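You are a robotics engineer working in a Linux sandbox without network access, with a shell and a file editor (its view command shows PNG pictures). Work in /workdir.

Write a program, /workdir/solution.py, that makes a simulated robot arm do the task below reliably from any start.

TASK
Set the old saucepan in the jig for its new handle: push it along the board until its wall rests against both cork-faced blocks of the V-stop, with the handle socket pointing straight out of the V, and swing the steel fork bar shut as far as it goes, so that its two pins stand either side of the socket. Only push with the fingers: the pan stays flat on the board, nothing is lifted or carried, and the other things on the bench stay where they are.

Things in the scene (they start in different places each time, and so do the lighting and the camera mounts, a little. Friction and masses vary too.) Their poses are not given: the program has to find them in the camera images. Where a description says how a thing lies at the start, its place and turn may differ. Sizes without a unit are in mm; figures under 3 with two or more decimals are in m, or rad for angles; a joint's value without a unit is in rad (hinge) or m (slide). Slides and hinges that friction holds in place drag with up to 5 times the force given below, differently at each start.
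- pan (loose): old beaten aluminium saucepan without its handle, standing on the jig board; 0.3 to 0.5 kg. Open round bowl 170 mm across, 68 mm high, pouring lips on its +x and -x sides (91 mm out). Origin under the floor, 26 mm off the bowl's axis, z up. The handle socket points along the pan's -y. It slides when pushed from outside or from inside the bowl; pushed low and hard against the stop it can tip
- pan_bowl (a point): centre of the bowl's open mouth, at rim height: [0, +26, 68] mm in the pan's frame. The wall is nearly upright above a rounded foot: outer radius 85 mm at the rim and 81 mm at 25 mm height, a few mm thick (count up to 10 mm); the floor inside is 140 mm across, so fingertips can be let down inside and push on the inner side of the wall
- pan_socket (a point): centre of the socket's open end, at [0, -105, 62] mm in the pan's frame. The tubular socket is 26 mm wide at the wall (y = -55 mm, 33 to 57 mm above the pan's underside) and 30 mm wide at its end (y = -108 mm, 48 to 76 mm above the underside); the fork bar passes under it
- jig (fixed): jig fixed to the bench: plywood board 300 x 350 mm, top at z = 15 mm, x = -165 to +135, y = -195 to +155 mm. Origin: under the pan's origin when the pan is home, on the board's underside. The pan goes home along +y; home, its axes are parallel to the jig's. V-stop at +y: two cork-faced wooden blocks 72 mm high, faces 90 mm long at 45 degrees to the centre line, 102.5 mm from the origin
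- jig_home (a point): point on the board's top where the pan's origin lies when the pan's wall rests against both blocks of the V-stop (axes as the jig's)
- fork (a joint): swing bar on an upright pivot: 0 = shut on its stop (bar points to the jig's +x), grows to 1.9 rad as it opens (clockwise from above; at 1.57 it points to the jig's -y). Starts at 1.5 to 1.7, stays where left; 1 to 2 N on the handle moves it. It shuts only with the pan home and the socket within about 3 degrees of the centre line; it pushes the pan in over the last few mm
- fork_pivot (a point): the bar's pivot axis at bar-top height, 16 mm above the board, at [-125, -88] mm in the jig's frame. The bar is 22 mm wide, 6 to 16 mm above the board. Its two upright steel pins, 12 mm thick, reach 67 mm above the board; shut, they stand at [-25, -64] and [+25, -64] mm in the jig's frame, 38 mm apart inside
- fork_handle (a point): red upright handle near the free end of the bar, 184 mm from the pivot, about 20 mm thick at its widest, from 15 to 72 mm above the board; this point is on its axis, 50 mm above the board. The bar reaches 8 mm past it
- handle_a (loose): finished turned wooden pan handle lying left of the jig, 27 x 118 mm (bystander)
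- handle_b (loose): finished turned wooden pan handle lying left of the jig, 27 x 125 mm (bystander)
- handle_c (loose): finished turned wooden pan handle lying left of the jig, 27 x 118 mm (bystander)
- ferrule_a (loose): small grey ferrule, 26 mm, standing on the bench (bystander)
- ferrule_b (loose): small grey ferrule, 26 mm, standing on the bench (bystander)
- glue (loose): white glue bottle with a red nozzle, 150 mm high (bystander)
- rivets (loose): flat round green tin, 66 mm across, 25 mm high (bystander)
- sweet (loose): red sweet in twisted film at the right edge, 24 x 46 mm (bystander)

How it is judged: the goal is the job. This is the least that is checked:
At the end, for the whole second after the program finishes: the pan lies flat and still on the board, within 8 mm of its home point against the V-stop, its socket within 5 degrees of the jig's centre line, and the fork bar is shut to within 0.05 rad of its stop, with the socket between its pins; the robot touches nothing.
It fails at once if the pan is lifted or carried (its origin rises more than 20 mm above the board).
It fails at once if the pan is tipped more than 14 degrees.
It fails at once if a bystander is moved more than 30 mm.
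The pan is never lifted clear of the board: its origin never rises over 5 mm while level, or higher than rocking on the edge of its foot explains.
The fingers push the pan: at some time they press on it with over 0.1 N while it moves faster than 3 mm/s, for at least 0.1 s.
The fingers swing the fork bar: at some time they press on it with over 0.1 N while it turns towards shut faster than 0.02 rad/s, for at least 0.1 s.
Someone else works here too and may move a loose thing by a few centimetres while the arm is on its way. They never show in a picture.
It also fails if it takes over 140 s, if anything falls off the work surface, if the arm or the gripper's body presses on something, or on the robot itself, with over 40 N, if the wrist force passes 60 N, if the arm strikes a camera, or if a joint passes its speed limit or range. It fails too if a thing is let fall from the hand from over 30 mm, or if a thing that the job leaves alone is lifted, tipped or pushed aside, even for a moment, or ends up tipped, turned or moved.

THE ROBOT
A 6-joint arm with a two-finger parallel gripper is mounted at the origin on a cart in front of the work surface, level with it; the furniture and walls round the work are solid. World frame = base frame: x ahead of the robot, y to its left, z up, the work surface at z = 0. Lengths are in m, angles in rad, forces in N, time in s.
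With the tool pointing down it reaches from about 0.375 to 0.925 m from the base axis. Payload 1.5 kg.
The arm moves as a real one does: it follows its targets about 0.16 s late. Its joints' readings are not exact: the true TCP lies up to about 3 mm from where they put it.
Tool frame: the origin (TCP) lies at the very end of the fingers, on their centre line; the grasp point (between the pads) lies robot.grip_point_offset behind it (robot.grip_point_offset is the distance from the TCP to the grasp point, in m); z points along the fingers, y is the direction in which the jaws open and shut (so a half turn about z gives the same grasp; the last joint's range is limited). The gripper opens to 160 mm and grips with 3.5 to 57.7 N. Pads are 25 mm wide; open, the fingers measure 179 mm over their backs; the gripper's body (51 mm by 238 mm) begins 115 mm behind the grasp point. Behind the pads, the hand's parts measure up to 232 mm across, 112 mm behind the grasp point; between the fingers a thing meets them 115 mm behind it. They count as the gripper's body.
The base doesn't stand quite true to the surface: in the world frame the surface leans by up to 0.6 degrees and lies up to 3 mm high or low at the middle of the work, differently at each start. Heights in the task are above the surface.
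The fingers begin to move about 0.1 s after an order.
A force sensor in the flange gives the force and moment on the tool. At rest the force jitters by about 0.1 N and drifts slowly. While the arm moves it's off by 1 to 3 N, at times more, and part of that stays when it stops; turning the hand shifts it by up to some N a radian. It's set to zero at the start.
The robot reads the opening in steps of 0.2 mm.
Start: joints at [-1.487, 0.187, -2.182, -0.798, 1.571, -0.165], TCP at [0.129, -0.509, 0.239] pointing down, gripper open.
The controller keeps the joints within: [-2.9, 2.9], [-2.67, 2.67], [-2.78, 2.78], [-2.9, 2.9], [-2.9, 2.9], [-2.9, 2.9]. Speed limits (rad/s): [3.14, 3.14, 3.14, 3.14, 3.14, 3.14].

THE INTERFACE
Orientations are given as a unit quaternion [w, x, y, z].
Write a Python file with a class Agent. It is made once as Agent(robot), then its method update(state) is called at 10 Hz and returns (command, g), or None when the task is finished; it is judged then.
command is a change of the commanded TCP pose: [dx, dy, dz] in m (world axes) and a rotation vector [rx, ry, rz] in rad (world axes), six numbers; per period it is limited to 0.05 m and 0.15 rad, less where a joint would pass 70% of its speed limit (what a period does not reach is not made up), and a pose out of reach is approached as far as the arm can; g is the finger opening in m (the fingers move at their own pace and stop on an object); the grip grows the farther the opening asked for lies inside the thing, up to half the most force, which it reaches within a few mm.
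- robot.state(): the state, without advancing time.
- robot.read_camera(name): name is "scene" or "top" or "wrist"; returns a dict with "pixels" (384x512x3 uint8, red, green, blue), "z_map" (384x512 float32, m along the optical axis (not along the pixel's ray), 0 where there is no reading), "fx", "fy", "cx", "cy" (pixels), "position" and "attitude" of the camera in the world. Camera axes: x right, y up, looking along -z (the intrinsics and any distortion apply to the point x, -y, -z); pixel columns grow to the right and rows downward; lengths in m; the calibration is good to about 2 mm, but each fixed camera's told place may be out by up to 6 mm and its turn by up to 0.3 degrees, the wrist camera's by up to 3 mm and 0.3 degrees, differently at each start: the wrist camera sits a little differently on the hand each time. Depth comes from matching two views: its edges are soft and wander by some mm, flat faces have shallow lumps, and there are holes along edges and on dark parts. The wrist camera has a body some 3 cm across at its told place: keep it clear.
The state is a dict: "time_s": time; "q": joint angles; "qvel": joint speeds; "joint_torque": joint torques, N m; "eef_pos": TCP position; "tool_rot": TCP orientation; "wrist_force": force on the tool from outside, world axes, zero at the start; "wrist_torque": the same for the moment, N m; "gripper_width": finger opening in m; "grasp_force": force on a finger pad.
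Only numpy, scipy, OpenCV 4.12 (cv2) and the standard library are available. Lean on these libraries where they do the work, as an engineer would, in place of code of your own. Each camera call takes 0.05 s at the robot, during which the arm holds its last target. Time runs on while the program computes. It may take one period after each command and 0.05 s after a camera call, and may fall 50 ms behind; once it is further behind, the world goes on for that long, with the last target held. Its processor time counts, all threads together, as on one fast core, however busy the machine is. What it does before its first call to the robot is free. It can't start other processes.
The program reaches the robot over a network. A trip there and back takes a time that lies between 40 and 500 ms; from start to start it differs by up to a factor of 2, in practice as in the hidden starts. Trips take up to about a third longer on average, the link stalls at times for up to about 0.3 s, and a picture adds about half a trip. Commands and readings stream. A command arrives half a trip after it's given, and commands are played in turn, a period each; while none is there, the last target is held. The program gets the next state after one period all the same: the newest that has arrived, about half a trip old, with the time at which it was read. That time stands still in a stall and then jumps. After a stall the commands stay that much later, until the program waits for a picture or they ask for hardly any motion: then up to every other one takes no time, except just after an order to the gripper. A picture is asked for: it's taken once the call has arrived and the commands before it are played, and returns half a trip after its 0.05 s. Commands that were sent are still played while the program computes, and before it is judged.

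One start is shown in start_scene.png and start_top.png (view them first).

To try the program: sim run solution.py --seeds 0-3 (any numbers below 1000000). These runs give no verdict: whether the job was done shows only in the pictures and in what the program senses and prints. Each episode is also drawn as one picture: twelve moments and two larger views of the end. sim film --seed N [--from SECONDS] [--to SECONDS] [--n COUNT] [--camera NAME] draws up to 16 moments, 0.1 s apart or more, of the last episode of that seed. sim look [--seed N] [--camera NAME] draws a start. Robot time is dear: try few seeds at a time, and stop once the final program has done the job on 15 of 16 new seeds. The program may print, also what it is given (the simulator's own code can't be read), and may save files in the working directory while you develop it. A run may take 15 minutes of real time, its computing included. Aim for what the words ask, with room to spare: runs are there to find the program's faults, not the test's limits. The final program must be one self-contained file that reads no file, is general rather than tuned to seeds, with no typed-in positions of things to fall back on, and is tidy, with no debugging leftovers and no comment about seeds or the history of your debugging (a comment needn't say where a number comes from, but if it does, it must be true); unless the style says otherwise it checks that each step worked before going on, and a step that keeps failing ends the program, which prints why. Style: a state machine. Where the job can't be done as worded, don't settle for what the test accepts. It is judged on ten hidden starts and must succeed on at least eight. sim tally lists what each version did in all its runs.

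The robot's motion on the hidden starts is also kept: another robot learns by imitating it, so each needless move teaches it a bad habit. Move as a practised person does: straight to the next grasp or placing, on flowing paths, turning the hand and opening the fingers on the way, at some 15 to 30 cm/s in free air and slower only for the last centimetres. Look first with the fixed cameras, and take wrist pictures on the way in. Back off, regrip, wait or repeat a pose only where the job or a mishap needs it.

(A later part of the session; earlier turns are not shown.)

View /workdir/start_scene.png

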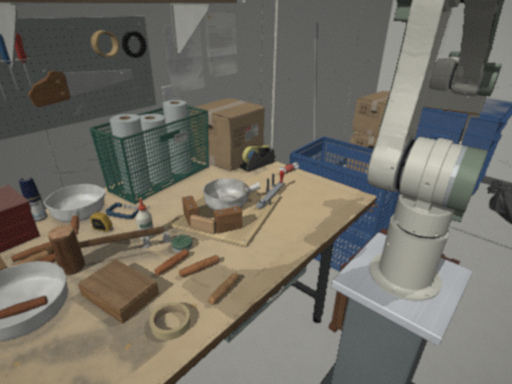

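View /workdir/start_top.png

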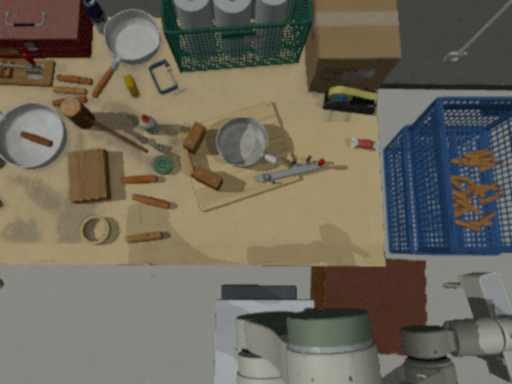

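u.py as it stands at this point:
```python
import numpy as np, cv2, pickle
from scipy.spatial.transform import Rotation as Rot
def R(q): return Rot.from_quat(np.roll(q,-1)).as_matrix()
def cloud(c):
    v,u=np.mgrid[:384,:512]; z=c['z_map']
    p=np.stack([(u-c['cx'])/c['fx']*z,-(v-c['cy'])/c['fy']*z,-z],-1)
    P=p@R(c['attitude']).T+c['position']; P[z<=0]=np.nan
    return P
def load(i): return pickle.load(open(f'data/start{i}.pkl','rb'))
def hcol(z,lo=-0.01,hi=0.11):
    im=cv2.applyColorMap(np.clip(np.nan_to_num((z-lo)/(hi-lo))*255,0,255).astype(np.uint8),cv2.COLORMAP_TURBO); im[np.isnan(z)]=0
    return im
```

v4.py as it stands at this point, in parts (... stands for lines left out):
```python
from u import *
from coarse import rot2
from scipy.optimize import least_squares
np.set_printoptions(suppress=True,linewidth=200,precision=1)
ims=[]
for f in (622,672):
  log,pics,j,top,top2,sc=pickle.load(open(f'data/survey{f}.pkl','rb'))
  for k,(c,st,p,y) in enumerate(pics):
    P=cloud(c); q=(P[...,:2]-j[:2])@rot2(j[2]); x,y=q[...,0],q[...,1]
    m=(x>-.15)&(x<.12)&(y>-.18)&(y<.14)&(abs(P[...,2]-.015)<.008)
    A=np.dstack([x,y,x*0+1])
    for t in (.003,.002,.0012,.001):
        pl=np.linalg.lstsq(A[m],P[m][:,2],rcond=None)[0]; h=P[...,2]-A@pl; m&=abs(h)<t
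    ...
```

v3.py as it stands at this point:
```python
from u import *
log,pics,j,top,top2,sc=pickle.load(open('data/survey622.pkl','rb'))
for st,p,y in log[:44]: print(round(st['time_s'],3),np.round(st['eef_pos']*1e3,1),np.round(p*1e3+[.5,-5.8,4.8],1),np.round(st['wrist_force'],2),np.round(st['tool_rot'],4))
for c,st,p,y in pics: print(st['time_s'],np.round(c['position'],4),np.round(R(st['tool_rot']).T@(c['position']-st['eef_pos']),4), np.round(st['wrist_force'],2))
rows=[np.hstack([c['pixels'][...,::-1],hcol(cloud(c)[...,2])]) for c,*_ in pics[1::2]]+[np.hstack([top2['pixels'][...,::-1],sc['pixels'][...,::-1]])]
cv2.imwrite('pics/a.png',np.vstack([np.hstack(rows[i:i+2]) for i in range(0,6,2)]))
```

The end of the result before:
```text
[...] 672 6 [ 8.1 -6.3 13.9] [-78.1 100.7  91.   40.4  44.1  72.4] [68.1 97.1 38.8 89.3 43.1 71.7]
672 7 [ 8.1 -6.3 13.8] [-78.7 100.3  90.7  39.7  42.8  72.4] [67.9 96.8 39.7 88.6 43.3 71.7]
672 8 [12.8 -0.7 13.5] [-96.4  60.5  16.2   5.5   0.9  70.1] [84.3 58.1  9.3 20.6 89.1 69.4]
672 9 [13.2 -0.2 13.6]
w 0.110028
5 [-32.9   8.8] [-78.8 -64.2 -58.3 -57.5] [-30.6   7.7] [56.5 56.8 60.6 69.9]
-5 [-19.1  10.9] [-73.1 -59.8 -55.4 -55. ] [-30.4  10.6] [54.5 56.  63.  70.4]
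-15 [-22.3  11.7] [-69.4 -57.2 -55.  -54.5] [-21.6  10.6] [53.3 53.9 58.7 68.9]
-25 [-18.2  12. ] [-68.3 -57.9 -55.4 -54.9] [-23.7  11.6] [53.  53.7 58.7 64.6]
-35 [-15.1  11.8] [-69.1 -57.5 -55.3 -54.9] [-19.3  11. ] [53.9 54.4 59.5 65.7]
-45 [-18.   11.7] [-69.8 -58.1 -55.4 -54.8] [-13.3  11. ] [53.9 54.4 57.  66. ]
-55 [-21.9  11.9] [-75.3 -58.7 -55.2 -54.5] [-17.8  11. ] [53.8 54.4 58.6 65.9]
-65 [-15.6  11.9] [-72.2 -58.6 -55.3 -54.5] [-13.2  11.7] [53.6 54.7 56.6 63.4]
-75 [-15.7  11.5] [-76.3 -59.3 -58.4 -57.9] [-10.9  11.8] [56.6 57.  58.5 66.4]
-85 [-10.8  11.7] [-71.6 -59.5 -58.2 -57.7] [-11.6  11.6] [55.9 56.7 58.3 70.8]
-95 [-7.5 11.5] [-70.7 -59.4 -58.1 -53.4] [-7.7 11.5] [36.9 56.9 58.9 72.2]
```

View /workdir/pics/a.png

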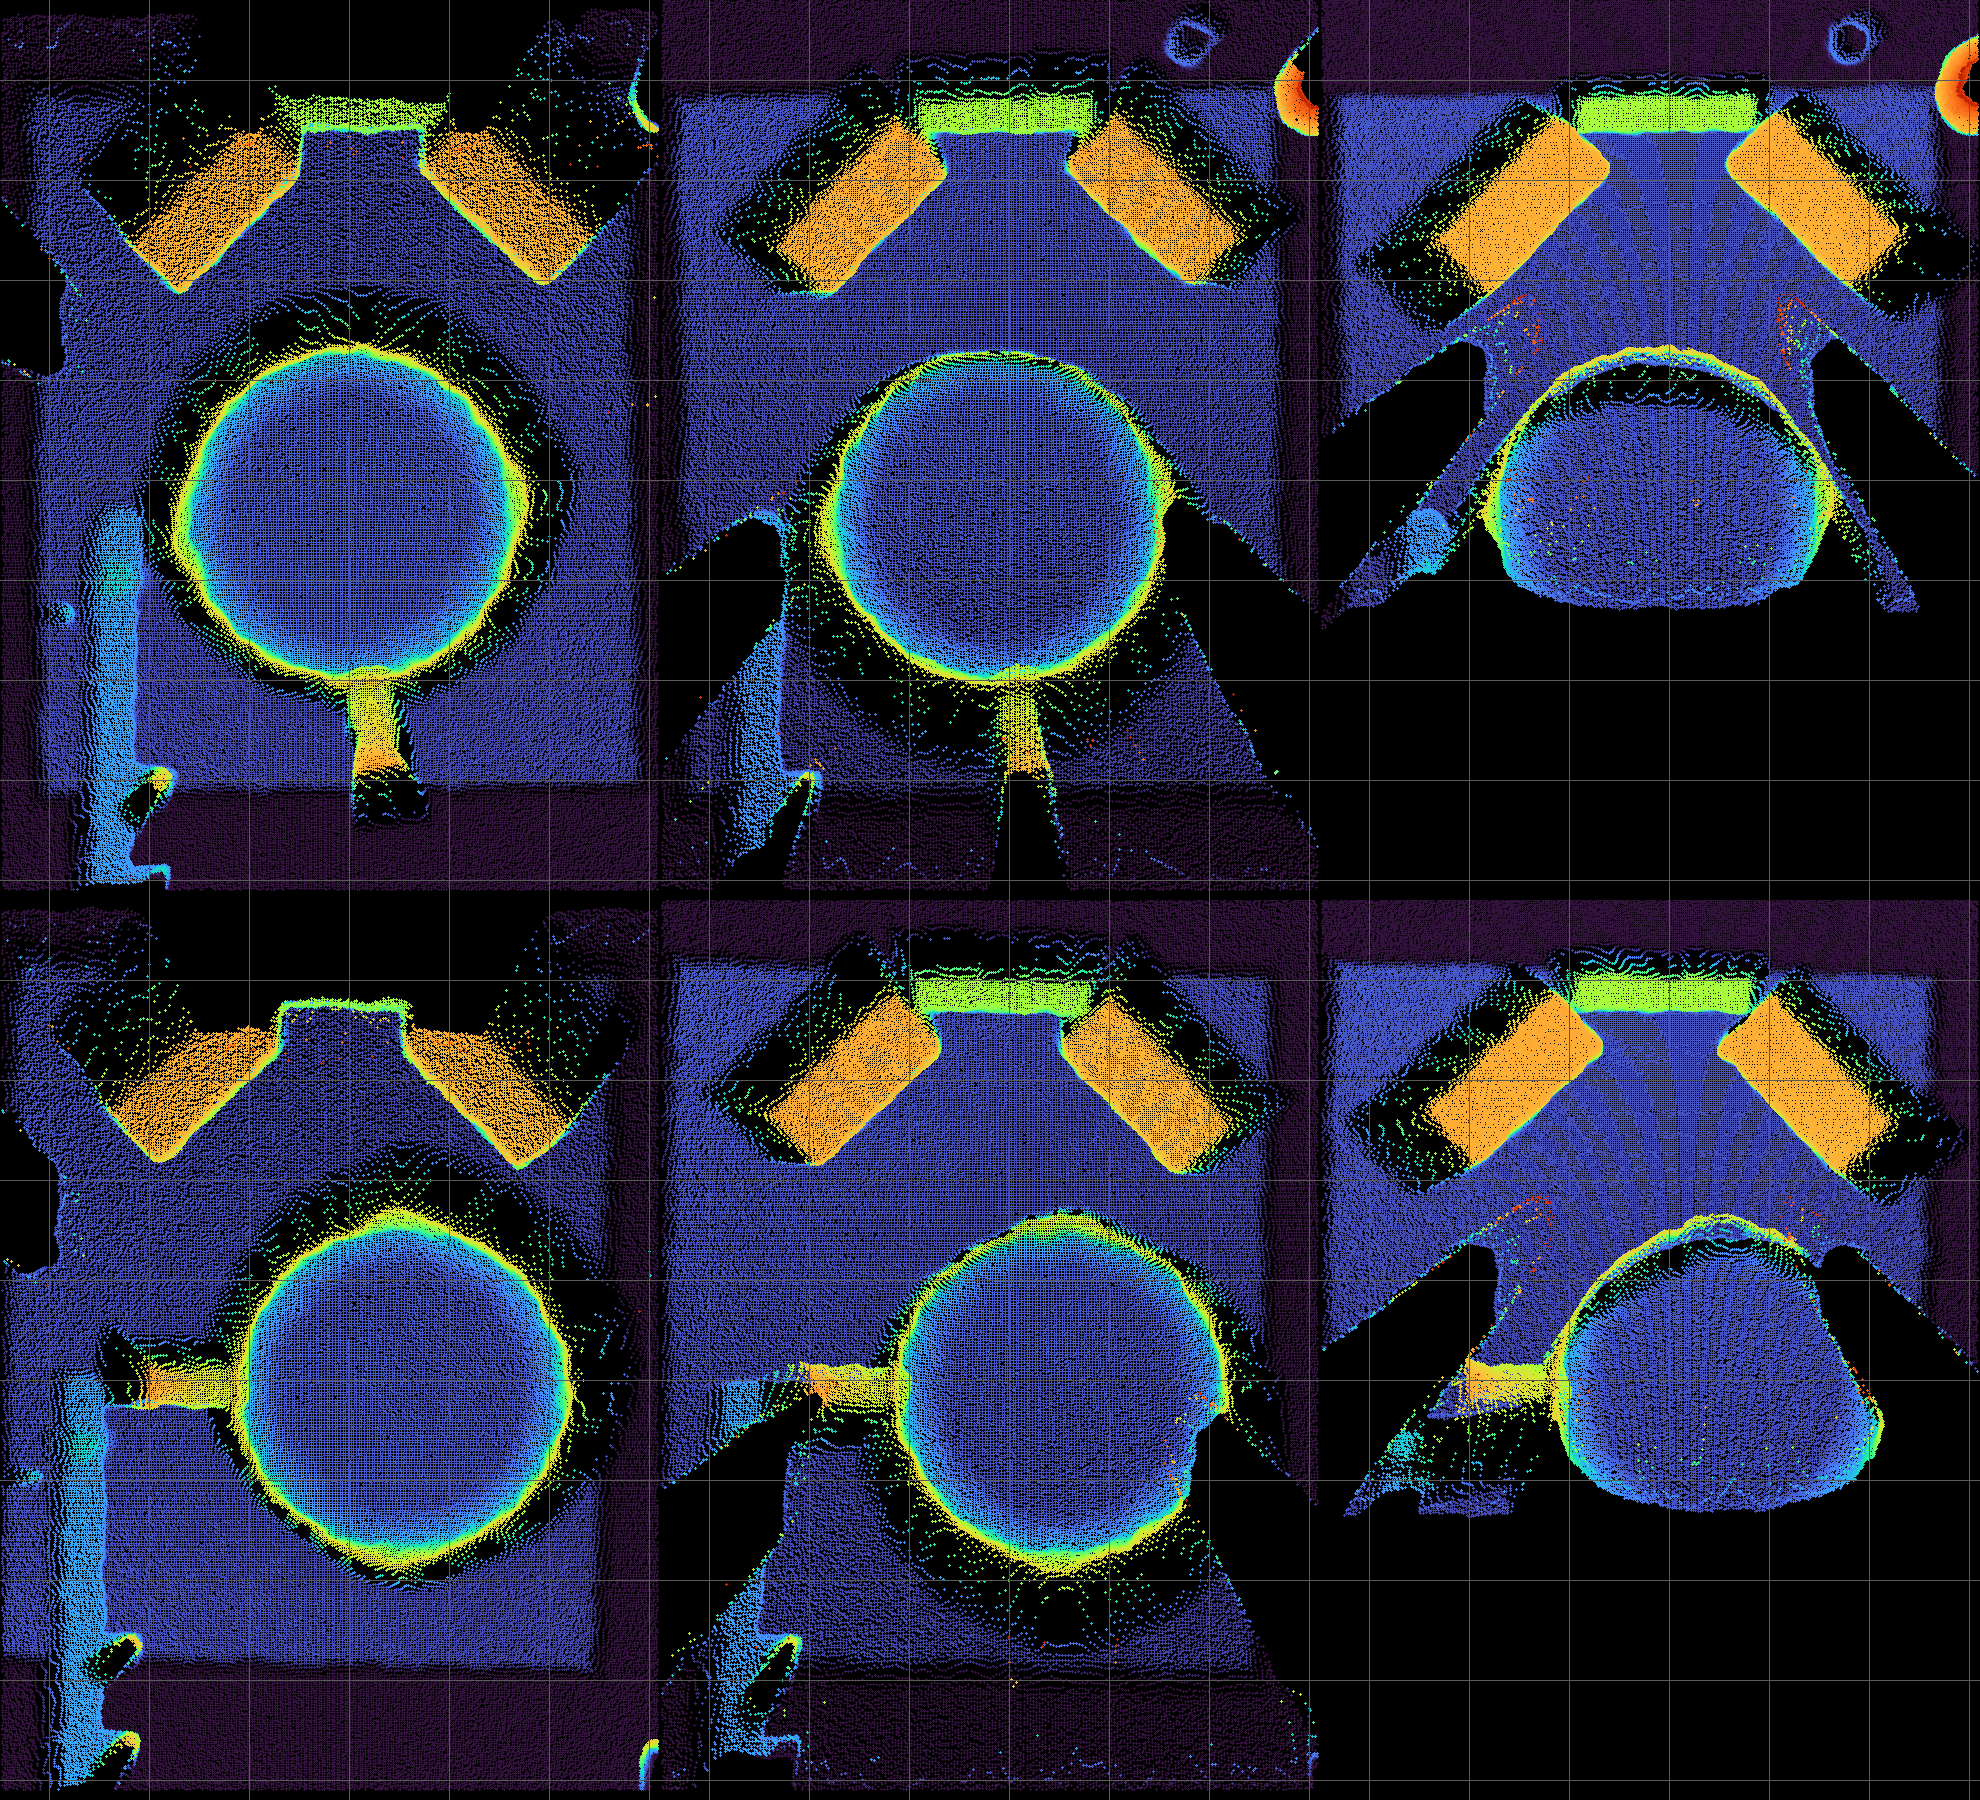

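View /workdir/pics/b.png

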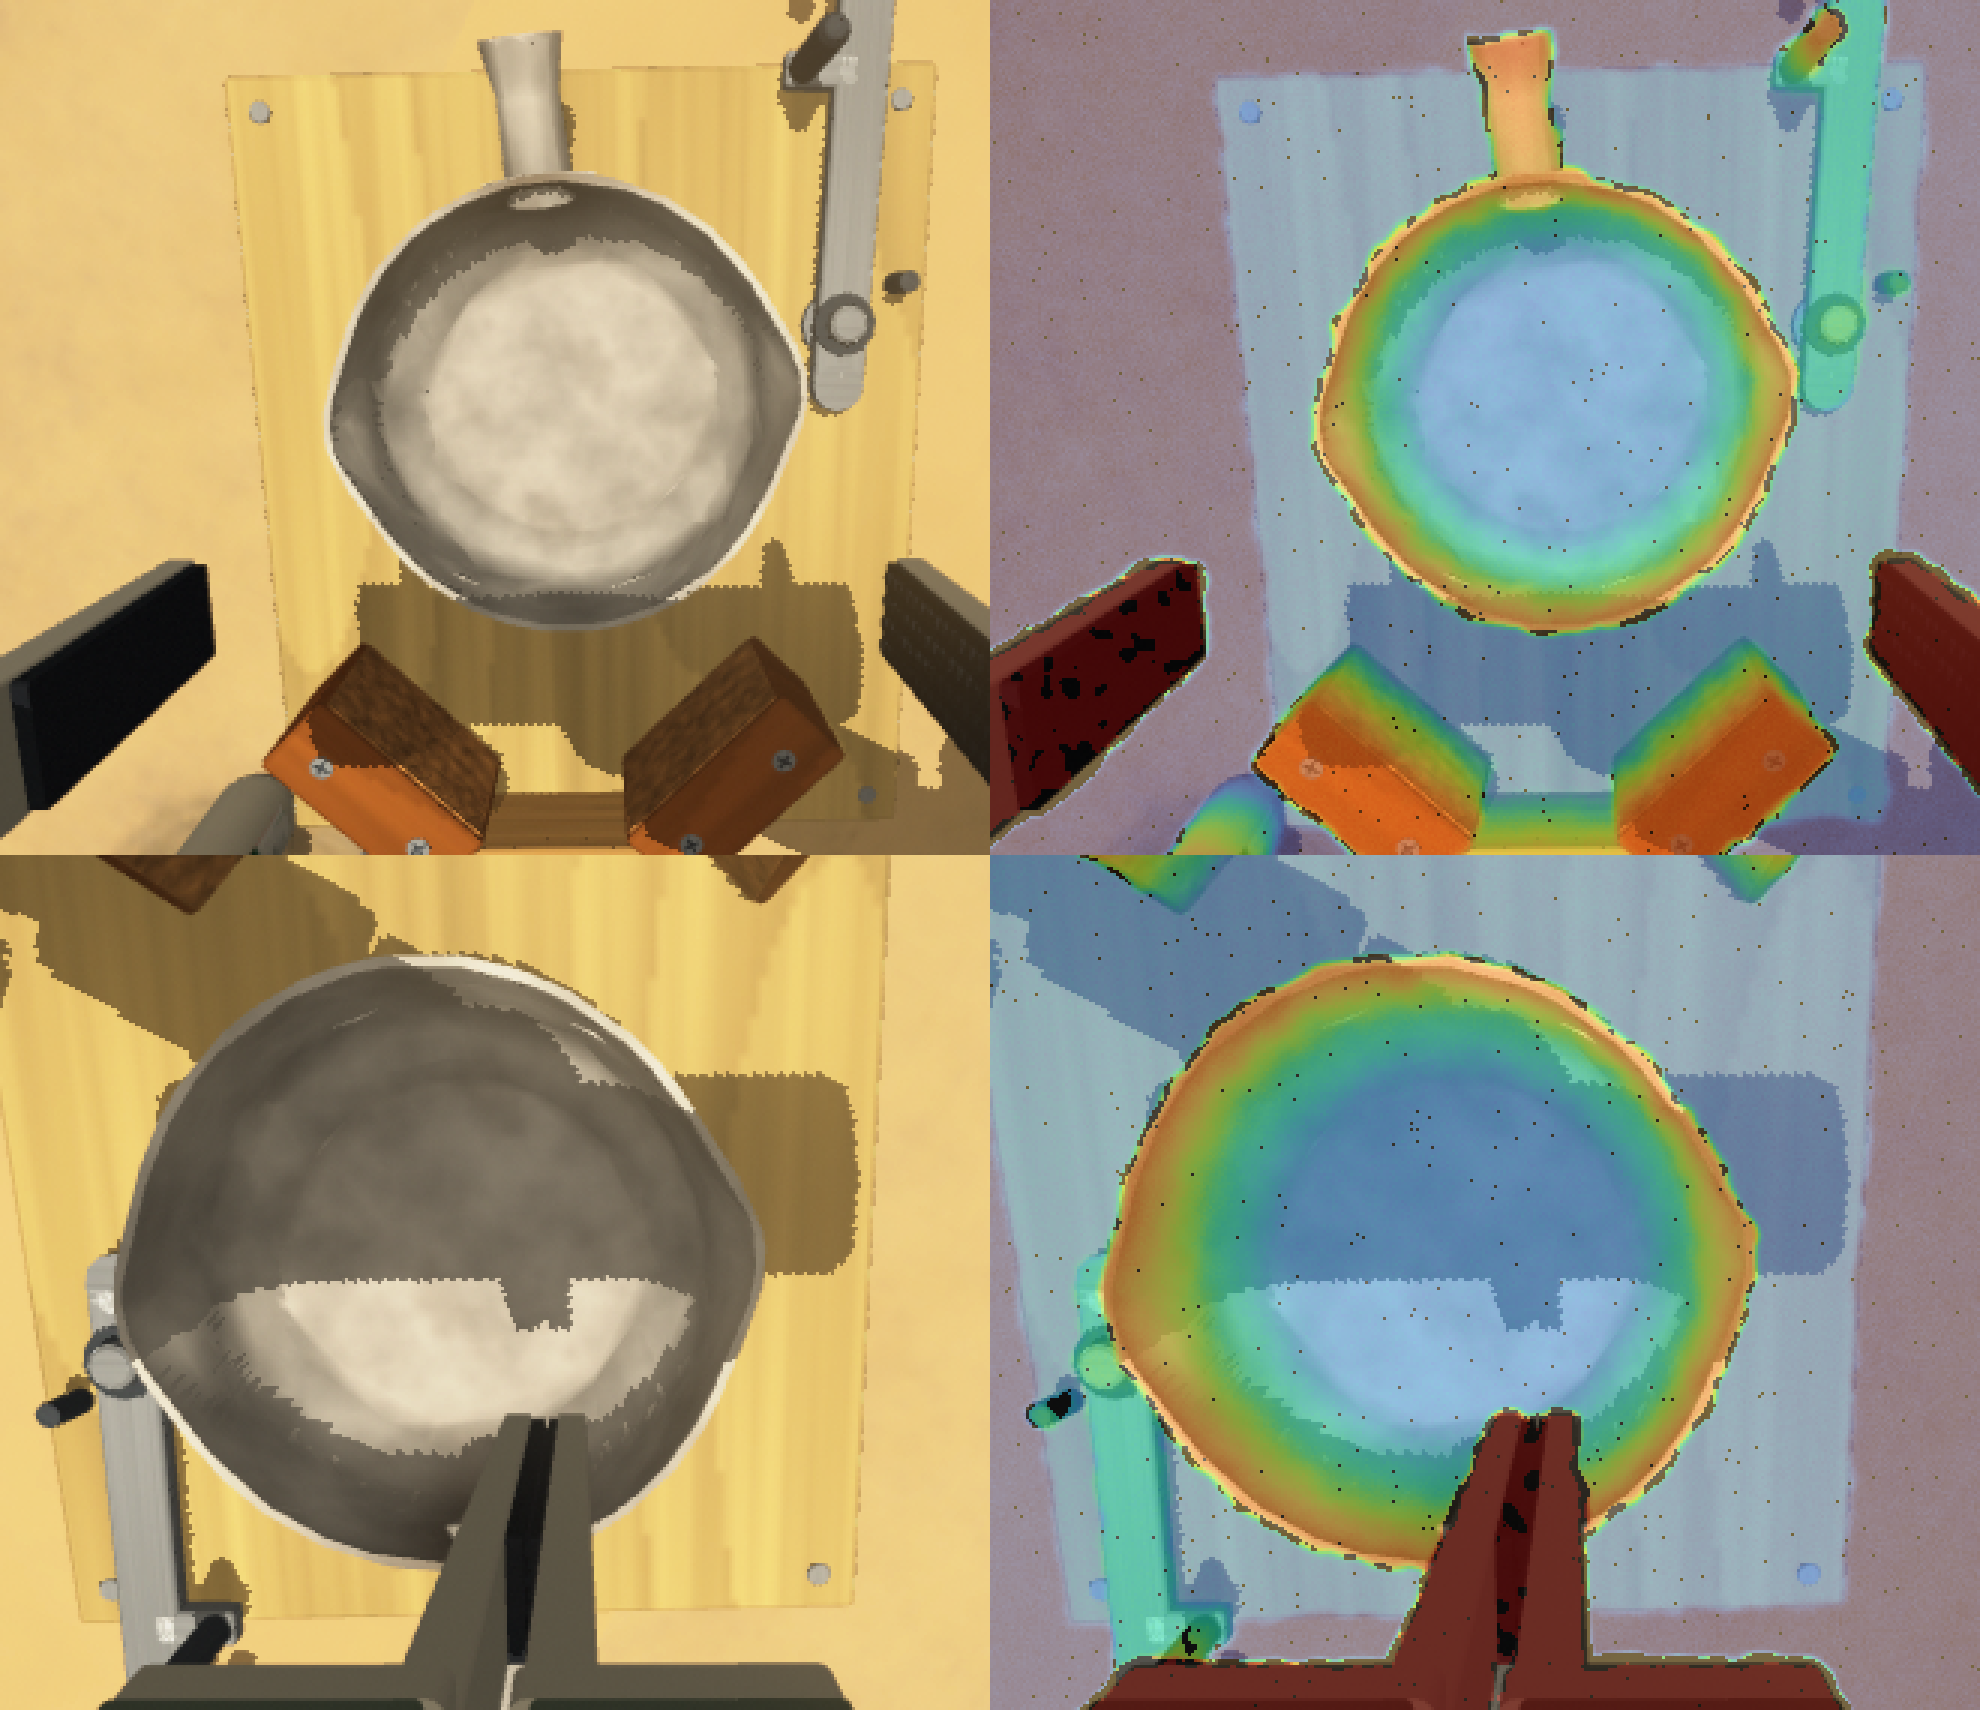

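```bash
cd /workdir; cat > p1.py <<'E'
"""Push a saucepan home into a V-stop jig and swing the fork bar shut.

The open hand straddles the handle socket and pushes on the pan's wall with both
fingers, which steers its place and its turn at once; for a large turn one finger
also leans on the side of the socket. The fingers never close on anything.

Plane poses are (x, y, yaw). A pan pose is that of the bowl's axis in the jig's
frame. Heights of parts are above the board. Units are m, rad, N and s.
"""
import itertools

import cv2
import numpy as np
from scipy.ndimage import distance_transform_edt, gaussian_filter, gaussian_filter1d, map_coordinates
from scipy.optimize import least_squares
from scipy.spatial.transform import Rotation

# Jig
BOARD_MIN, BOARD_MAX, BOARD_THICKNESS = np.array([-0.165, -0.195]), np.array([0.135, 0.155]), 0.015
BLOCK_FACE, BLOCK_HEIGHT = 0.1025, 0.072
BLOCK_HALF = np.array([0.020, 0.045])                       # across and along the face
BLOCK_CENTRE = np.array([BLOCK_FACE + BLOCK_HALF[0], 0.0184])
PIVOT = np.array([-0.125, -0.088])
PINS, PIN_RADIUS = np.array([[0.100, 0.024], [0.150, 0.024]]), 0.006    # in the bar's frame
HANDLE_ARM, HANDLE_RADIUS = 0.184, 0.010
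BAR_HALF_WIDTH, BAR_HEIGHT = 0.011, 0.011

# Pan
HOME = np.array([0.0, 0.026, 0.0])
RIM_RADIUS, LIP_RADIUS, RIM_HEIGHT = 0.085, 0.091, 0.068
SOCKET_REACH = (0.081, 0.134)                               # at the wall and at the open end
SOCKET_RADIUS = (0.013, 0.015)
SOCKET_HEIGHT = (0.045, 0.062)

# Robot
PERIOD = 0.1
START_TCP = (0.129, -0.509, 0.239)
FINGER_WIDTH, FINGER_THICKNESS = 0.025, 0.0095


# ---------------------------------------------------------------- geometry

def rotation(quaternion):
    return Rotation.from_quat(np.roll(quaternion, -1)).as_matrix()


def wrap(angle):
    return (angle + np.pi) % (2 * np.pi) - np.pi


def unit(angle):
    return np.stack([np.cos(angle), np.sin(angle)], -1)


def norm(vectors):
    return np.sqrt(np.einsum("...i,...i", vectors, vectors))


def turned(points, angle):
    points, c, s = np.asarray(points), np.cos(angle), np.sin(angle)
    return np.stack([c * points[..., 0] - s * points[..., 1], s * points[..., 0] + c * points[..., 1]], -1)


def out_of(frame, points):
    """Points given in a frame, expressed in its parent."""
    return frame[..., :2] + turned(points, frame[..., 2])


def into(frame, points):
    return turned(points[..., :2] - frame[..., :2], -frame[..., 2])


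def joined(xy, third):
    """Plane points with a height or a yaw appended."""
    return np.concatenate([xy, np.broadcast_to(third, xy.shape[:-1])[..., None]], -1)


def compose(frame, pose):
    return joined(out_of(frame, pose), frame[..., 2] + pose[..., 2])


def relative(frame, pose):
    return joined(into(frame, pose), pose[..., 2] - frame[..., 2])


def bar_frame(fork):
    return joined(np.broadcast_to(PIVOT, np.shape(fork) + (2,)), -np.asarray(fork))


def block_distance(points):
    """Distance from points of the jig's plane to the nearer block; negative inside it."""
    x, y = np.abs(points[..., 0]), points[..., 1]
    across = np.abs((y + x) / np.sqrt(2) - BLOCK_CENTRE[0]) - BLOCK_HALF[0]
    along = np.abs((y - x) / np.sqrt(2) - BLOCK_CENTRE[1]) - BLOCK_HALF[1]
    return np.hypot(np.maximum(across, 0), np.maximum(along, 0)) + np.minimum(np.maximum(across, along), 0)


def block_corners(side):
    across, along = (BLOCK_CENTRE + BLOCK_HALF * [[-1, -1], [-1, 1], [1, 1], [1, -1]]).T
    xy = np.stack([side * (across - along), across + along], -1) / np.sqrt(2)
    return np.vstack([joined(xy, 0.0), joined(xy, BLOCK_HEIGHT)])


def on_board(points, margin):
    return np.all((points > BOARD_MIN + margin) & (points < BOARD_MAX - margin), -1)


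# -------------------------------------------------------------- perception

class NotSeen(Exception):
    """A picture does not show what was looked for."""


class View:
    """One picture. Once levelled, its points are world x, y and height above the board."""

    def __init__(self, shot):
        self.origin, self.axes = np.array(shot["position"]), rotation(shot["attitude"]) * [1, -1, -1]
        self.focal, self.centre = np.array([shot["fx"], shot["fy"]]), np.array([shot["cx"], shot["cy"]])
        depth = np.where(shot["z_map"] > 0, shot["z_map"], np.nan)
        pixels = np.dstack(np.indices(depth.shape)[::-1])
        self.cloud = (joined((pixels - self.centre) / self.focal, 1.0) * depth[..., None]) @ self.axes.T + self.origin
        red, green, blue = cv2.split(shot["pixels"].astype(np.float32) + 1)
        self.greyness, self.brownness = np.minimum(blue / red, 1.2), 1 - green / red
        self.plane = self.height = self.hidden = None

    def level(self, plane):
        self.plane = np.asarray(plane)
        self.height = self.cloud[..., 2] - self.cloud[..., :2] @ self.plane[:2] - self.plane[2]
        self.hidden = cv2.dilate(np.float32(self.height > BLOCK_HEIGHT + 0.015), np.ones((9, 9)))

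    def level_on_bench(self):
        """Scale a far camera's depth so that the bench lies at z = 0."""
        x, z = self.cloud[..., 0], self.cloud[..., 2]
        bench = np.median(z[(x > Grid.LOW[0]) & (np.abs(z) < 0.03)])
        self.cloud = self.origin + (self.cloud - self.origin) * self.origin[2] / (self.origin[2] - bench)
        self.level([0.0, 0.0, BOARD_THICKNESS])

    def level_on_board(self, jig):
        points = self.cloud[::4, ::4].reshape(-1, 3)
        points = points[on_board(into(jig, points), 0.015) & (np.abs(points[:, 2] - BOARD_THICKNESS) < 0.012)]
        if len(points) < 200:
            raise NotSeen("the board is out of sight")
        terms, z = joined(points[:, :2], 1.0), points[:, 2]
        error = z - np.percentile(z, 35)
        for band in (0.003, 0.002, 0.0015, 0.001, 0.001):
            near = np.abs(error) < band
            plane = np.linalg.lstsq(terms[near], z[near], rcond=None)[0]
            error = z - terms @ plane
        self.level(plane)

    def project(self, frame, points):
        """Pixels of (x, y, height) points given in a frame that lies on the board."""
        xy = out_of(frame, points)
        world = joined(xy, joined(xy, 1.0) @ self.plane) + points[..., 2:] * np.r_[-self.plane[:2], 1]
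        local = (world - self.origin) @ self.axes
        return local[..., :2] / local[..., 2:] * self.focal + self.centre

    def sample(self, image, pixels):
        """Values of an image; NaN outside the picture and where the hand is in the way."""
        where = [pixels[..., 1], pixels[..., 0]]
        values = map_coordinates(image, where, order=1, cval=np.nan)
        return np.where(map_coordinates(self.hidden, where, order=0) > 0, np.nan, values)

    def edges(self, image, frame, points, tangents, reach, contrast):
        """Search across an outline, which runs anticlockwise from above, for where the image falls outwards.

        Each row of the result holds a model point, the pixel found and the outline's normal there.
        """
        pixels = self.project(frame, points)
        normals = turned(self.project(frame, points + 1e-3 * tangents) - pixels, np.pi / 2)
        normals /= norm(normals)[:, None]
        steps = np.arange(-reach - 1.5, reach + 1.6, 0.5)
        profile = self.sample(image, pixels[:, None] + steps[:, None] * normals[:, None])
        fall = -gaussian_filter1d(profile, 1.4, axis=1, order=1, mode="nearest", truncate=3) * 2
        rows, peak = np.arange(len(points)), np.nan_to_num(fall[:, 1:-1]).argmax(1) + 1
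        before, top, after = (fall[rows, peak + k] for k in (-1, 0, 1))
        found = (top > contrast) & (top > before) & (top > after)
        offset = steps[peak] + 0.25 * (after - before) / np.where(found, 2 * top - before - after, 1)
        return np.hstack([points, pixels + offset[:, None] * normals, normals])[found]

    def misfit(self, frame, edges):
        return np.sum((self.project(frame, edges[:, :3]) - edges[:, 3:5]) * edges[:, 5:], 1)

    def align(self, frame, find_edges, reaches):
        """Move a frame until its outline lies on the picture's edges; also returns the edges that fit."""
        for reach in reaches:
            edges, start = find_edges(frame, reach), frame
            frame = least_squares(lambda f: np.r_[self.misfit(f, edges), (f - start) * [100, 100, 15]], start,
                                  loss="cauchy", f_scale=reach / 5, x_scale=[1, 1, 10], max_nfev=8).x
        return frame, edges[np.abs(self.misfit(frame, edges)) < 1.5]


class Grid:
    """Height map of the bench within the arm's reach."""
    LOW, SHAPE, CELL = np.array([0.3, -0.6]), (160, 240), 0.005

    def __init__(self, view):
        points = view.cloud[np.isfinite(view.height)]
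        cells = np.rint((points[:, :2] - self.LOW) / self.CELL).astype(int)
        inside = np.all((cells >= 0) & (cells < self.SHAPE), 1)
        self.z = np.zeros(self.SHAPE, np.float32)
        np.maximum.at(self.z, tuple(cells[inside].T), np.float32(points[inside, 2]))
        self.free = distance_transform_edt(cv2.medianBlur(self.z, 3) < 0.17) * self.CELL

    def room(self, points):
        """Distance to the nearest thing that is tall enough to meet the gripper's body."""
        cells = np.moveaxis((points - self.LOW) / self.CELL, -1, 0)
        return map_coordinates(self.free, cells, order=0, mode="nearest")


def polygon_outline(corners, spacing):
    """Points and tangents along a closed polygon's sides."""
    points, tangents = [], []
    for a, b in zip(corners, np.roll(corners, -1, 0)):
        side = np.linspace(a, b, int(norm(b - a) / spacing) + 2)[1:-1]
        points.append(side)
        tangents.append(np.broadcast_to((b - a) / norm(b - a), side.shape))
    return np.vstack(points), np.vstack(tangents)


def block_edges(view, jig, reach):
    found = []
    for side in (-1, 1):
        corners = block_corners(side)
        hull = cv2.convexHull(np.float32(view.project(jig, corners)), clockwise=True, returnPoints=False)
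        found.append(view.edges(view.brownness, jig, *polygon_outline(corners[hull.ravel()], 0.003), reach, 0.02))
    return np.vstack(found)


def board_edges(view, jig, reach):
    (x0, y0), (x1, y1) = BOARD_MIN, BOARD_MAX
    corners = np.array([[x0, y0, 0], [x1, y0, 0], [x1, y1, 0], [x0, y1, 0]])
    low = np.where((view.height < 0.004) & (view.height > -0.025), view.height, np.nan)
    return view.edges(low, jig, *polygon_outline(corners, 0.006), reach, 0.0012)


def find_jig(view, grid):
    """Search the whole bench for the V-stop."""
    half = 36
    offsets = np.dstack(np.mgrid[-half:half + 1, -half:half + 1]) * grid.CELL
    tops = np.float32(np.abs(grid.z - BOARD_THICKNESS - BLOCK_HEIGHT) < 0.015)
    floor = np.float32(grid.z < 0.04)
    best = (0.0, None)
    for yaw in np.radians(np.arange(-180, 180, 6)):
        distance = block_distance(turned(offsets, -yaw))
        block, around = np.float32(distance < 0), np.float32((distance > 0.008) & (distance < 0.025))
        score = cv2.filter2D(tops, -1, block / block.sum()) * cv2.filter2D(floor, -1, around / around.sum())
        if score.max() > best[0]:
            cell = np.unravel_index(score.argmax(), score.shape)
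            best = (score.max(), np.r_[grid.LOW + np.array(cell) * grid.CELL, yaw])
    if best[0] < 0.4:
        raise NotSeen("no V-stop on the bench")
    return view.align(best[1], lambda jig, reach: block_edges(view, jig, reach), (4, 2))[0]


def refine_jig(view, jig):
    jig, edges = view.align(jig, lambda frame, reach: np.vstack([board_edges(view, frame, max(reach, 4)),
                                                                 block_edges(view, frame, reach)]), (16, 6, 3))
    if len(edges) < 30:
        raise NotSeen("too little of the jig is in sight")
    return jig


def pan_edges(view, pan, reach):
    angle = np.radians(np.arange(-76, 257, 3))
    lip = np.exp(-(np.arcsin(np.sin(angle)) / 0.2) ** 2)
    rim = joined(unit(angle) * (RIM_RADIUS + (LIP_RADIUS - RIM_RADIUS) * lip)[:, None], RIM_HEIGHT)
    points, tangents = [rim], [joined(unit(angle + np.pi / 2), 0.0)]
    out = np.linspace(0.094, 0.128, 18)
    axis = np.stack([0 * out, -out, np.interp(out, SOCKET_REACH, SOCKET_HEIGHT)], -1)
    along = (axis[-1] - axis[0]) / norm(axis[-1] - axis[0])
    eye = np.r_[into(pan, view.origin), view.origin[2] - BOARD_THICKNESS]
    across = np.cross(along, eye - axis)
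    across *= (np.interp(out, SOCKET_REACH, SOCKET_RADIUS) / norm(across))[:, None]
    for side in (-1, 1):
        points.append(axis + side * across)
        tangents.append(np.broadcast_to(side * along, axis.shape))
    return view.edges(view.greyness, pan, np.vstack(points), np.vstack(tangents), reach, 0.025)


def find_pan(view, jig, fork):
    """Rough pan pose from depth alone: a ring at rim height with a stub standing out of it."""
    points = into(jig, view.cloud[(view.height > 0.042) & (view.height < 0.08) & (view.hidden == 0)])
    posts = out_of(bar_frame(fork), np.vstack([PINS, [HANDLE_ARM, 0]]))
    points = points[on_board(points, -0.09) & (points[:, 1] < 0.115) & (block_distance(points) > 0.008)
                    & (norm(points[:, None] - posts).min(1) > 0.018)]
    cell, bins = 0.002, np.arange(-150, 151)
    filled = np.float32(np.histogram2d(*points.T, bins=[bins * cell] * 2)[0] > 0)
    radius = np.hypot(*np.mgrid[-48:49, -48:49]) * cell
    votes = cv2.filter2D(filled, -1, np.exp(-((radius - RIM_RADIUS + 0.003) / 0.004) ** 2))
    centre = (bins[list(np.unravel_index(votes.argmax(), votes.shape))] + 0.5) * cell
    spokes = points - centre
    spokes = spokes[(norm(spokes) > LIP_RADIUS + 0.012) & (norm(spokes) < SOCKET_REACH[1])]
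    if votes.max() < 40 or len(spokes) < 10:
        raise NotSeen("no pan on the board")
    bearing = np.arctan2(spokes[:, 0], -spokes[:, 1])
    trials = np.radians(np.arange(-180, 180))
    return np.r_[centre, trials[np.exp(-(wrap(bearing - trials[:, None]) / 0.12) ** 2).sum(1).argmax()]]


def refine_pan(view, jig, pan):
    pan, edges = view.align(compose(jig, pan), lambda frame, reach: pan_edges(view, frame, reach), (10, 5, 3))
    on_socket = np.sum(edges[:, 1] < -LIP_RADIUS)
    if on_socket < 10 or len(edges) - on_socket < 15:
        raise NotSeen("too little of the pan is in sight")
    return np.r_[into(jig, pan), wrap(pan[2] - jig[2])]


def find_fork(view, jig):
    """The opening angle at which a grey strip stands out most from the wood on both its sides."""
    trials = np.arange(-0.15, 2.0, 0.005)
    across = BAR_HALF_WIDTH * np.array([-1.7, -1.45, -1.2, -0.9, -0.6, 0, 0.6, 0.9, 1.2, 1.45, 1.7])
    weights = np.where(np.abs(across) < BAR_HALF_WIDTH, 1 / 5, -1 / 6)
    strip = joined(np.dstack(np.meshgrid(np.linspace(0.025, 0.18, 32), across, indexing="ij")), BAR_HEIGHT)
    pixels = view.project(compose(jig, bar_frame(trials))[:, None, None], strip)
    low = np.where(view.height > 0.035, np.nan, gaussian_filter(view.greyness, 1))
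    score = np.nansum(view.sample(low, pixels) @ weights, 1)
    if score.max() < 1.0:
        raise NotSeen("the fork bar is out of sight")
    return trials[score.argmax()]
E
cat > v5.py <<'E'
from p1 import *
import pickle,time
np.set_printoptions(suppress=True,linewidth=220,precision=1)
S=np.array([1e3,1e3,57.3])
for i in range(8):
    t=time.time(); v=View(pickle.load(open(f'data/start{i}.pkl','rb'))['top']); v.level_on_bench(); g=Grid(v); j=find_jig(v,g); f=find_fork(v,j); p=find_pan(v,j,f)
    print(i,j*S,round(f,3),p*S,round(time.time()-t,2))
rim=[];soc=[];ims=[];blk=[];brd=[]
for f in (622,672):
  log,pics,_,top,*_=pickle.load(open(f'data/survey{f}.pkl','rb'))
  v=View(top); v.level_on_bench(); j0=find_jig(v,Grid(v)); fk=find_fork(v,j0); print(j0*S,fk)
  for k,(c,*_) in enumerate(pics):
    t=time.time(); v=View(c); v.level_on_board(j0); j=refine_jig(v,j0)
    try: p0=find_pan(v,j,fk); p=refine_pan(v,j,p0); ff=find_fork(v,j)
    except NotSeen as e: print(k,j*S,e); continue
    print(k,j*S,p0*S,p*S,round(ff,3),round(time.time()-t,2))
    P=compose(j,p); e=pan_edges(v,P,4); r=-v.misfit(P,e)*(v.origin[2]-.083)/290*1e3
    s=e[:,1]<-.091; rim+=list(zip(np.degrees(np.arctan2(e[~s,1],e[~s,0])),r[~s]+norm(e[~s,:2])*1e3)); soc+=list(zip(e[s,0],e[s,1],r[s]))
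    im=cv2.resize(c['pixels'][...,::-1],None,fx=2,fy=2)
    for fr,e in((P,e),(j,block_edges(v,j,3)),(j,board_edges(v,j,4))):
        for a,b in zip(e[:,3:5],v.project(fr,e[:,:3])):
            cv2.line(im,tuple(np.int32(b*2+1)),tuple(np.int32((b+(a-b)*5)*2+1)),(255,0,0)); cv2.circle(im,tuple(np.int32(b*2+1)),1,(0,255,0),-1)
    if k in(3,5): ims.append(im[:650])
cv2.imwrite('pics/a.png',np.vstack([np.hstack(ims[:2]),np.hstack(ims[-2:])]))
rim=np.array(rim);soc=np.array(soc)
print([(a,round(float(np.median(rim[abs(rim[:,0]-a)<3,1])),1)) for a in range(-177,180,6) if (abs(rim[:,0]-a)<3).any()])
for s in(-1,1): print([round(float(np.median(soc[(soc[:,0]*s>0)&(abs(soc[:,1]+y/1e3)<.003),2])),1) for y in range(95,130,4)])
E
python3 v5.py
```

View /workdir/pics/a.png

```text
0 [544.9  81.    7. ] 1.545 [ 57. -63.  50.] 0.6
1 [628.7 118.2  26.9] 1.62 [ -5. -61.   5.] 0.54
2 [669.6  46.8   8.3] 1.49 [ 43. -51. -87.] 0.54
3 [647.3 149.   17.3] 1.53 [  1. -59.  -4.] 0.55
4 [661.  214.8   8.7] 1.605 [ 15. -59.  -5.] 0.57
5 [592.4  33.2  14.4] 1.535 [ 29. -75.   8.] 0.55
6 [562.5  56.5  13.9] 1.53 [ 49. -75.   0.] 0.54
7 [652.8 158.8  10.8] 1.555 [ 39. -69. -19.] 0.54
[628.7 118.2  26.9] 1.6200000000000017
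0 [632.7 113.6  28. ] [ -9. -59.   6.] [ -8.4 -59.1   6.3] 1.615 0.18
1 [632.2 113.2  27.9] [ -7. -59.   5.] [ -7.6 -59.    6.4] 1.605 0.16
2 [627.2 114.1  28.1] [ -7. -59.   6.] [ -7.9 -59.1   6.1] 1.615 0.14
3 [627.1 113.9  28. ] [ -7. -59.   6.] [ -7.5 -59.    4.5] 1.615 0.15
4 [626.8 108.8  28.2] [ -9. -59.   7.] [ -8.2 -58.8   6.1] 1.615 0.15
5 [627.1 108.7  28.2] [ -9. -59.   7.] [ -8.3 -58.7   4.4] 1.615 0.14
6 [627.5 108.5  28.1] no pan on the board
7 [627.6 108.6  28. ] no pan on the board
8 [626.8 108.8  28.2] no pan on the board
9 [626.8 108.8  28.3] no pan on the board
[669.6  46.8   8.3] 1.4900000000000015
0 [665.6  50.5  10.6] [ 35. -59. -89.] [ 34.1 -57.8 -90.8] 1.56 0.13
1 [665.2  50.1  10.6] [ 35. -57. -88.] [ 34.4 -57.6 -90.7] 1.555 0.14
2 [663.6  48.7  10.7] [ 35. -57. -90.] [ 34.9 -57.3 -88.8] 1.55 0.14
3 [663.6  48.7  10.7] [ 35. -57. -90.] [ 35.  -57.5 -88.7] 1.55 0.13
4 [665.3  47.   10.8] [ 33. -57. -93.] [ 34.3 -57.  -88.8] 1.535 0.13
5 [665.5  47.   10.8] [ 33. -57. -92.] [ 34.1 -57.  -88.8] 1.56 0.11
6 [665.3  47.   10.7] the fork bar is out of sight
7 [665.4  46.6  10.6] the fork bar is out of sight
8 [664.1  47.3  10.6] [ 35. -57. -90.] [ 35.3 -58.  -88.8] 1.55 0.14
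9 [664.8  47.   10.7] [ 35. -57. -90.] [ 34.5 -57.5 -88.8] 1.555 0.15
[(-177, 90.2), (-171, 88.6), (-165, 86.6), (-159, 85.6), (-153, 85.0), (-147, 84.9), (-141, 84.8), (-135, 84.8), (-129, 84.5), (-123, 84.7), (-117, 84.4), (-111, 84.6), (-105, 84.9), (-75, 84.9), (-69, 84.8), (-63, 85.0), (-57, 85.0), (-51, 84.8), (-45, 85.0), (-39, 85.0), (-33, 85.1), (-27, 85.2), (-21, 85.8), (-15, 87.3), (-9, 89.0), (-3, 90.2), (3, 90.0), (9, 88.1), (15, 86.2), (21, 84.7), (27, 84.1), (33, 84.2), (39, 84.3), (45, 84.5), (51, 84.3), (57, 84.7), (63, 84.9), (69, 85.1), (75, 85.3), (81, 85.1), (87, 85.2), (93, 85.6), (99, 85.5), (105, 85.3), (111, 85.0), (117, 85.0), (123, 84.8), (129, 84.5), (135, 84.6), (141, 84.6), (147, 84.5), (153, 84.7), (159, 85.2), (165, 86.6), (171, 89.0), (177, 90.4)]
[0.0, -0.1, -0.4, -0.7, -0.9, -1.0, -0.7, -0.1, 0.5]
[-2.5, -2.8, -3.3, -3.6, -4.0, -4.0, -3.8, -3.0, 0.2]
```

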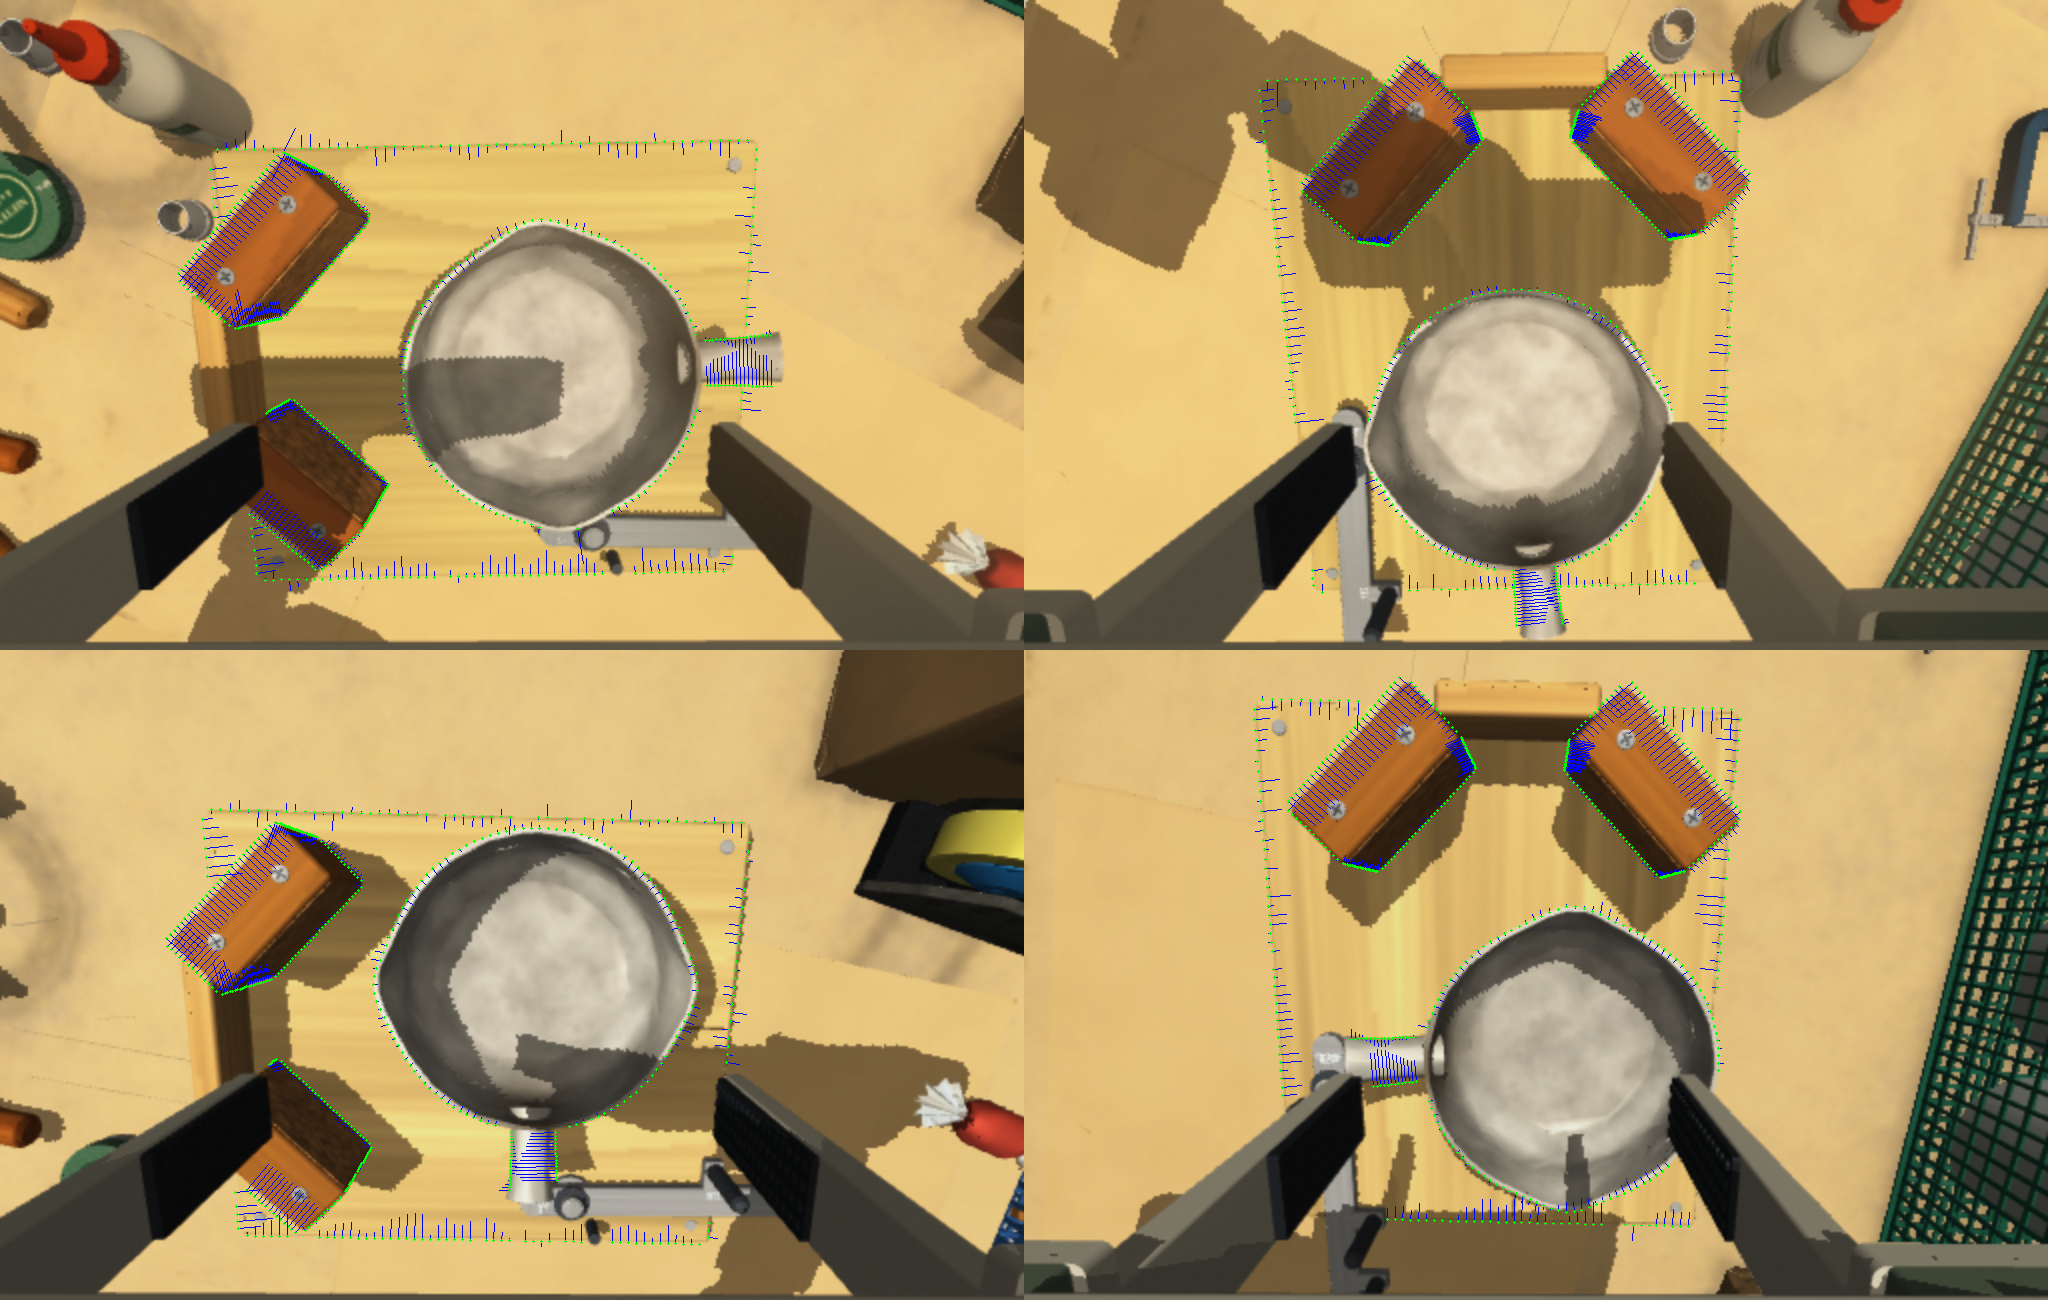

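```bash
cd /workdir; python3 - <<'E'
s=open('p1.py').read()
s=s.replace('''SOCKET_REACH = (0.081, 0.134)                               # at the wall and at the open end
SOCKET_RADIUS = (0.013, 0.015)
SOCKET_HEIGHT = (0.045, 0.062)
''','''SOCKET_REACH, SOCKET_HEIGHT = (0.081, 0.134), (0.045, 0.062)   # its axis, at the wall and at the open end
SOCKET_PROFILE = ((0.081, 0.095, 0.112, 0.121, 0.134),        # distance from the bowl's axis
                  (0.013, 0.0122, 0.0118, 0.0125, 0.015))     # radius there
''').replace('np.interp(out, SOCKET_REACH, SOCKET_RADIUS)','np.interp(out, *SOCKET_PROFILE)')
open('p1.py','w').write(s)
E
cat > v6.py <<'E'
import p1
from p1 import *
import pickle
np.set_printoptions(suppress=True,linewidth=220,precision=2)
V=[]
for f in (622,672):
  log,pics,_,top,*_=pickle.load(open(f'data/survey{f}.pkl','rb'))
  v=View(top); v.level_on_bench(); j0=find_jig(v,Grid(v))
  for k in (1,3,5,7): v=View(pics[k][0]); v.level_on_board(j0); V.append((v,j0))
lo=np.array([.1025,-.0266]);hi=np.array([.139,.0634])
for it in range(4):
  p1.BLOCK_HALF[:]=(hi-lo)/2; p1.BLOCK_CENTRE[:]=(hi+lo)/2
  A=[];B=[]
  for v,j0 in V:
    j=refine_jig(v,j0)
    for L,e in((A,block_edges(v,j,4)),(B,board_edges(v,j,4))):
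      L.append(np.c_[e[:,:3],-v.misfit(j,e)*(v.origin[2]-.015-e[:,2])/290])
  A=np.vstack(A);B=np.vstack(B); q=np.c_[A[:,1]+abs(A[:,0]),A[:,1]-abs(A[:,0])]/2**.5
  g=lambda m:np.median(A[m,3]) if m.any() else np.nan
  dl=np.array([[g((abs(q[:,i]-lo[i])<1e-6)&(abs(A[:,2]-z)<1e-6)) for z in(0,.072)] for i in(0,1)]); dh=np.array([[g((abs(q[:,i]-hi[i])<1e-6)&(abs(A[:,2]-z)<1e-6)) for z in(0,.072)] for i in(0,1)])
  print(lo*1e3,hi*1e3,dl.ravel()*1e3,dh.ravel()*1e3,np.array([np.median(B[abs(B[:,i]-b[i])<1e-6,3]) for b in(BOARD_MIN,BOARD_MAX) for i in (0,1)])*1e3)
  hi+=np.nanmean(dh,1); lo[1]-=np.nanmean(dl[1])
E
python3 v6.py
```

```text
[102.5 -26.6] [139.   63.4] [-0.12   nan  0.15  0.2 ] [  nan  0.18 -1.   -1.75] [-1.2  -0.23 -1.22 -1.58]
[102.5  -26.78] [139.18  62.02] [-0.13   nan  0.03  0.11] [  nan  0.01  0.32 -0.29] [-1.2  -0.23 -1.16 -1.68]
[102.5  -26.85] [139.19  62.04] [-0.12   nan  0.    0.05] [  nan -0.01  0.31 -0.31] [-1.21 -0.18 -1.17 -1.71]
[102.5  -26.87] [139.19  62.04] [-0.11   nan -0.    0.03] [  nan -0.01  0.3  -0.31] [-1.19 -0.15 -1.14 -1.71]
```

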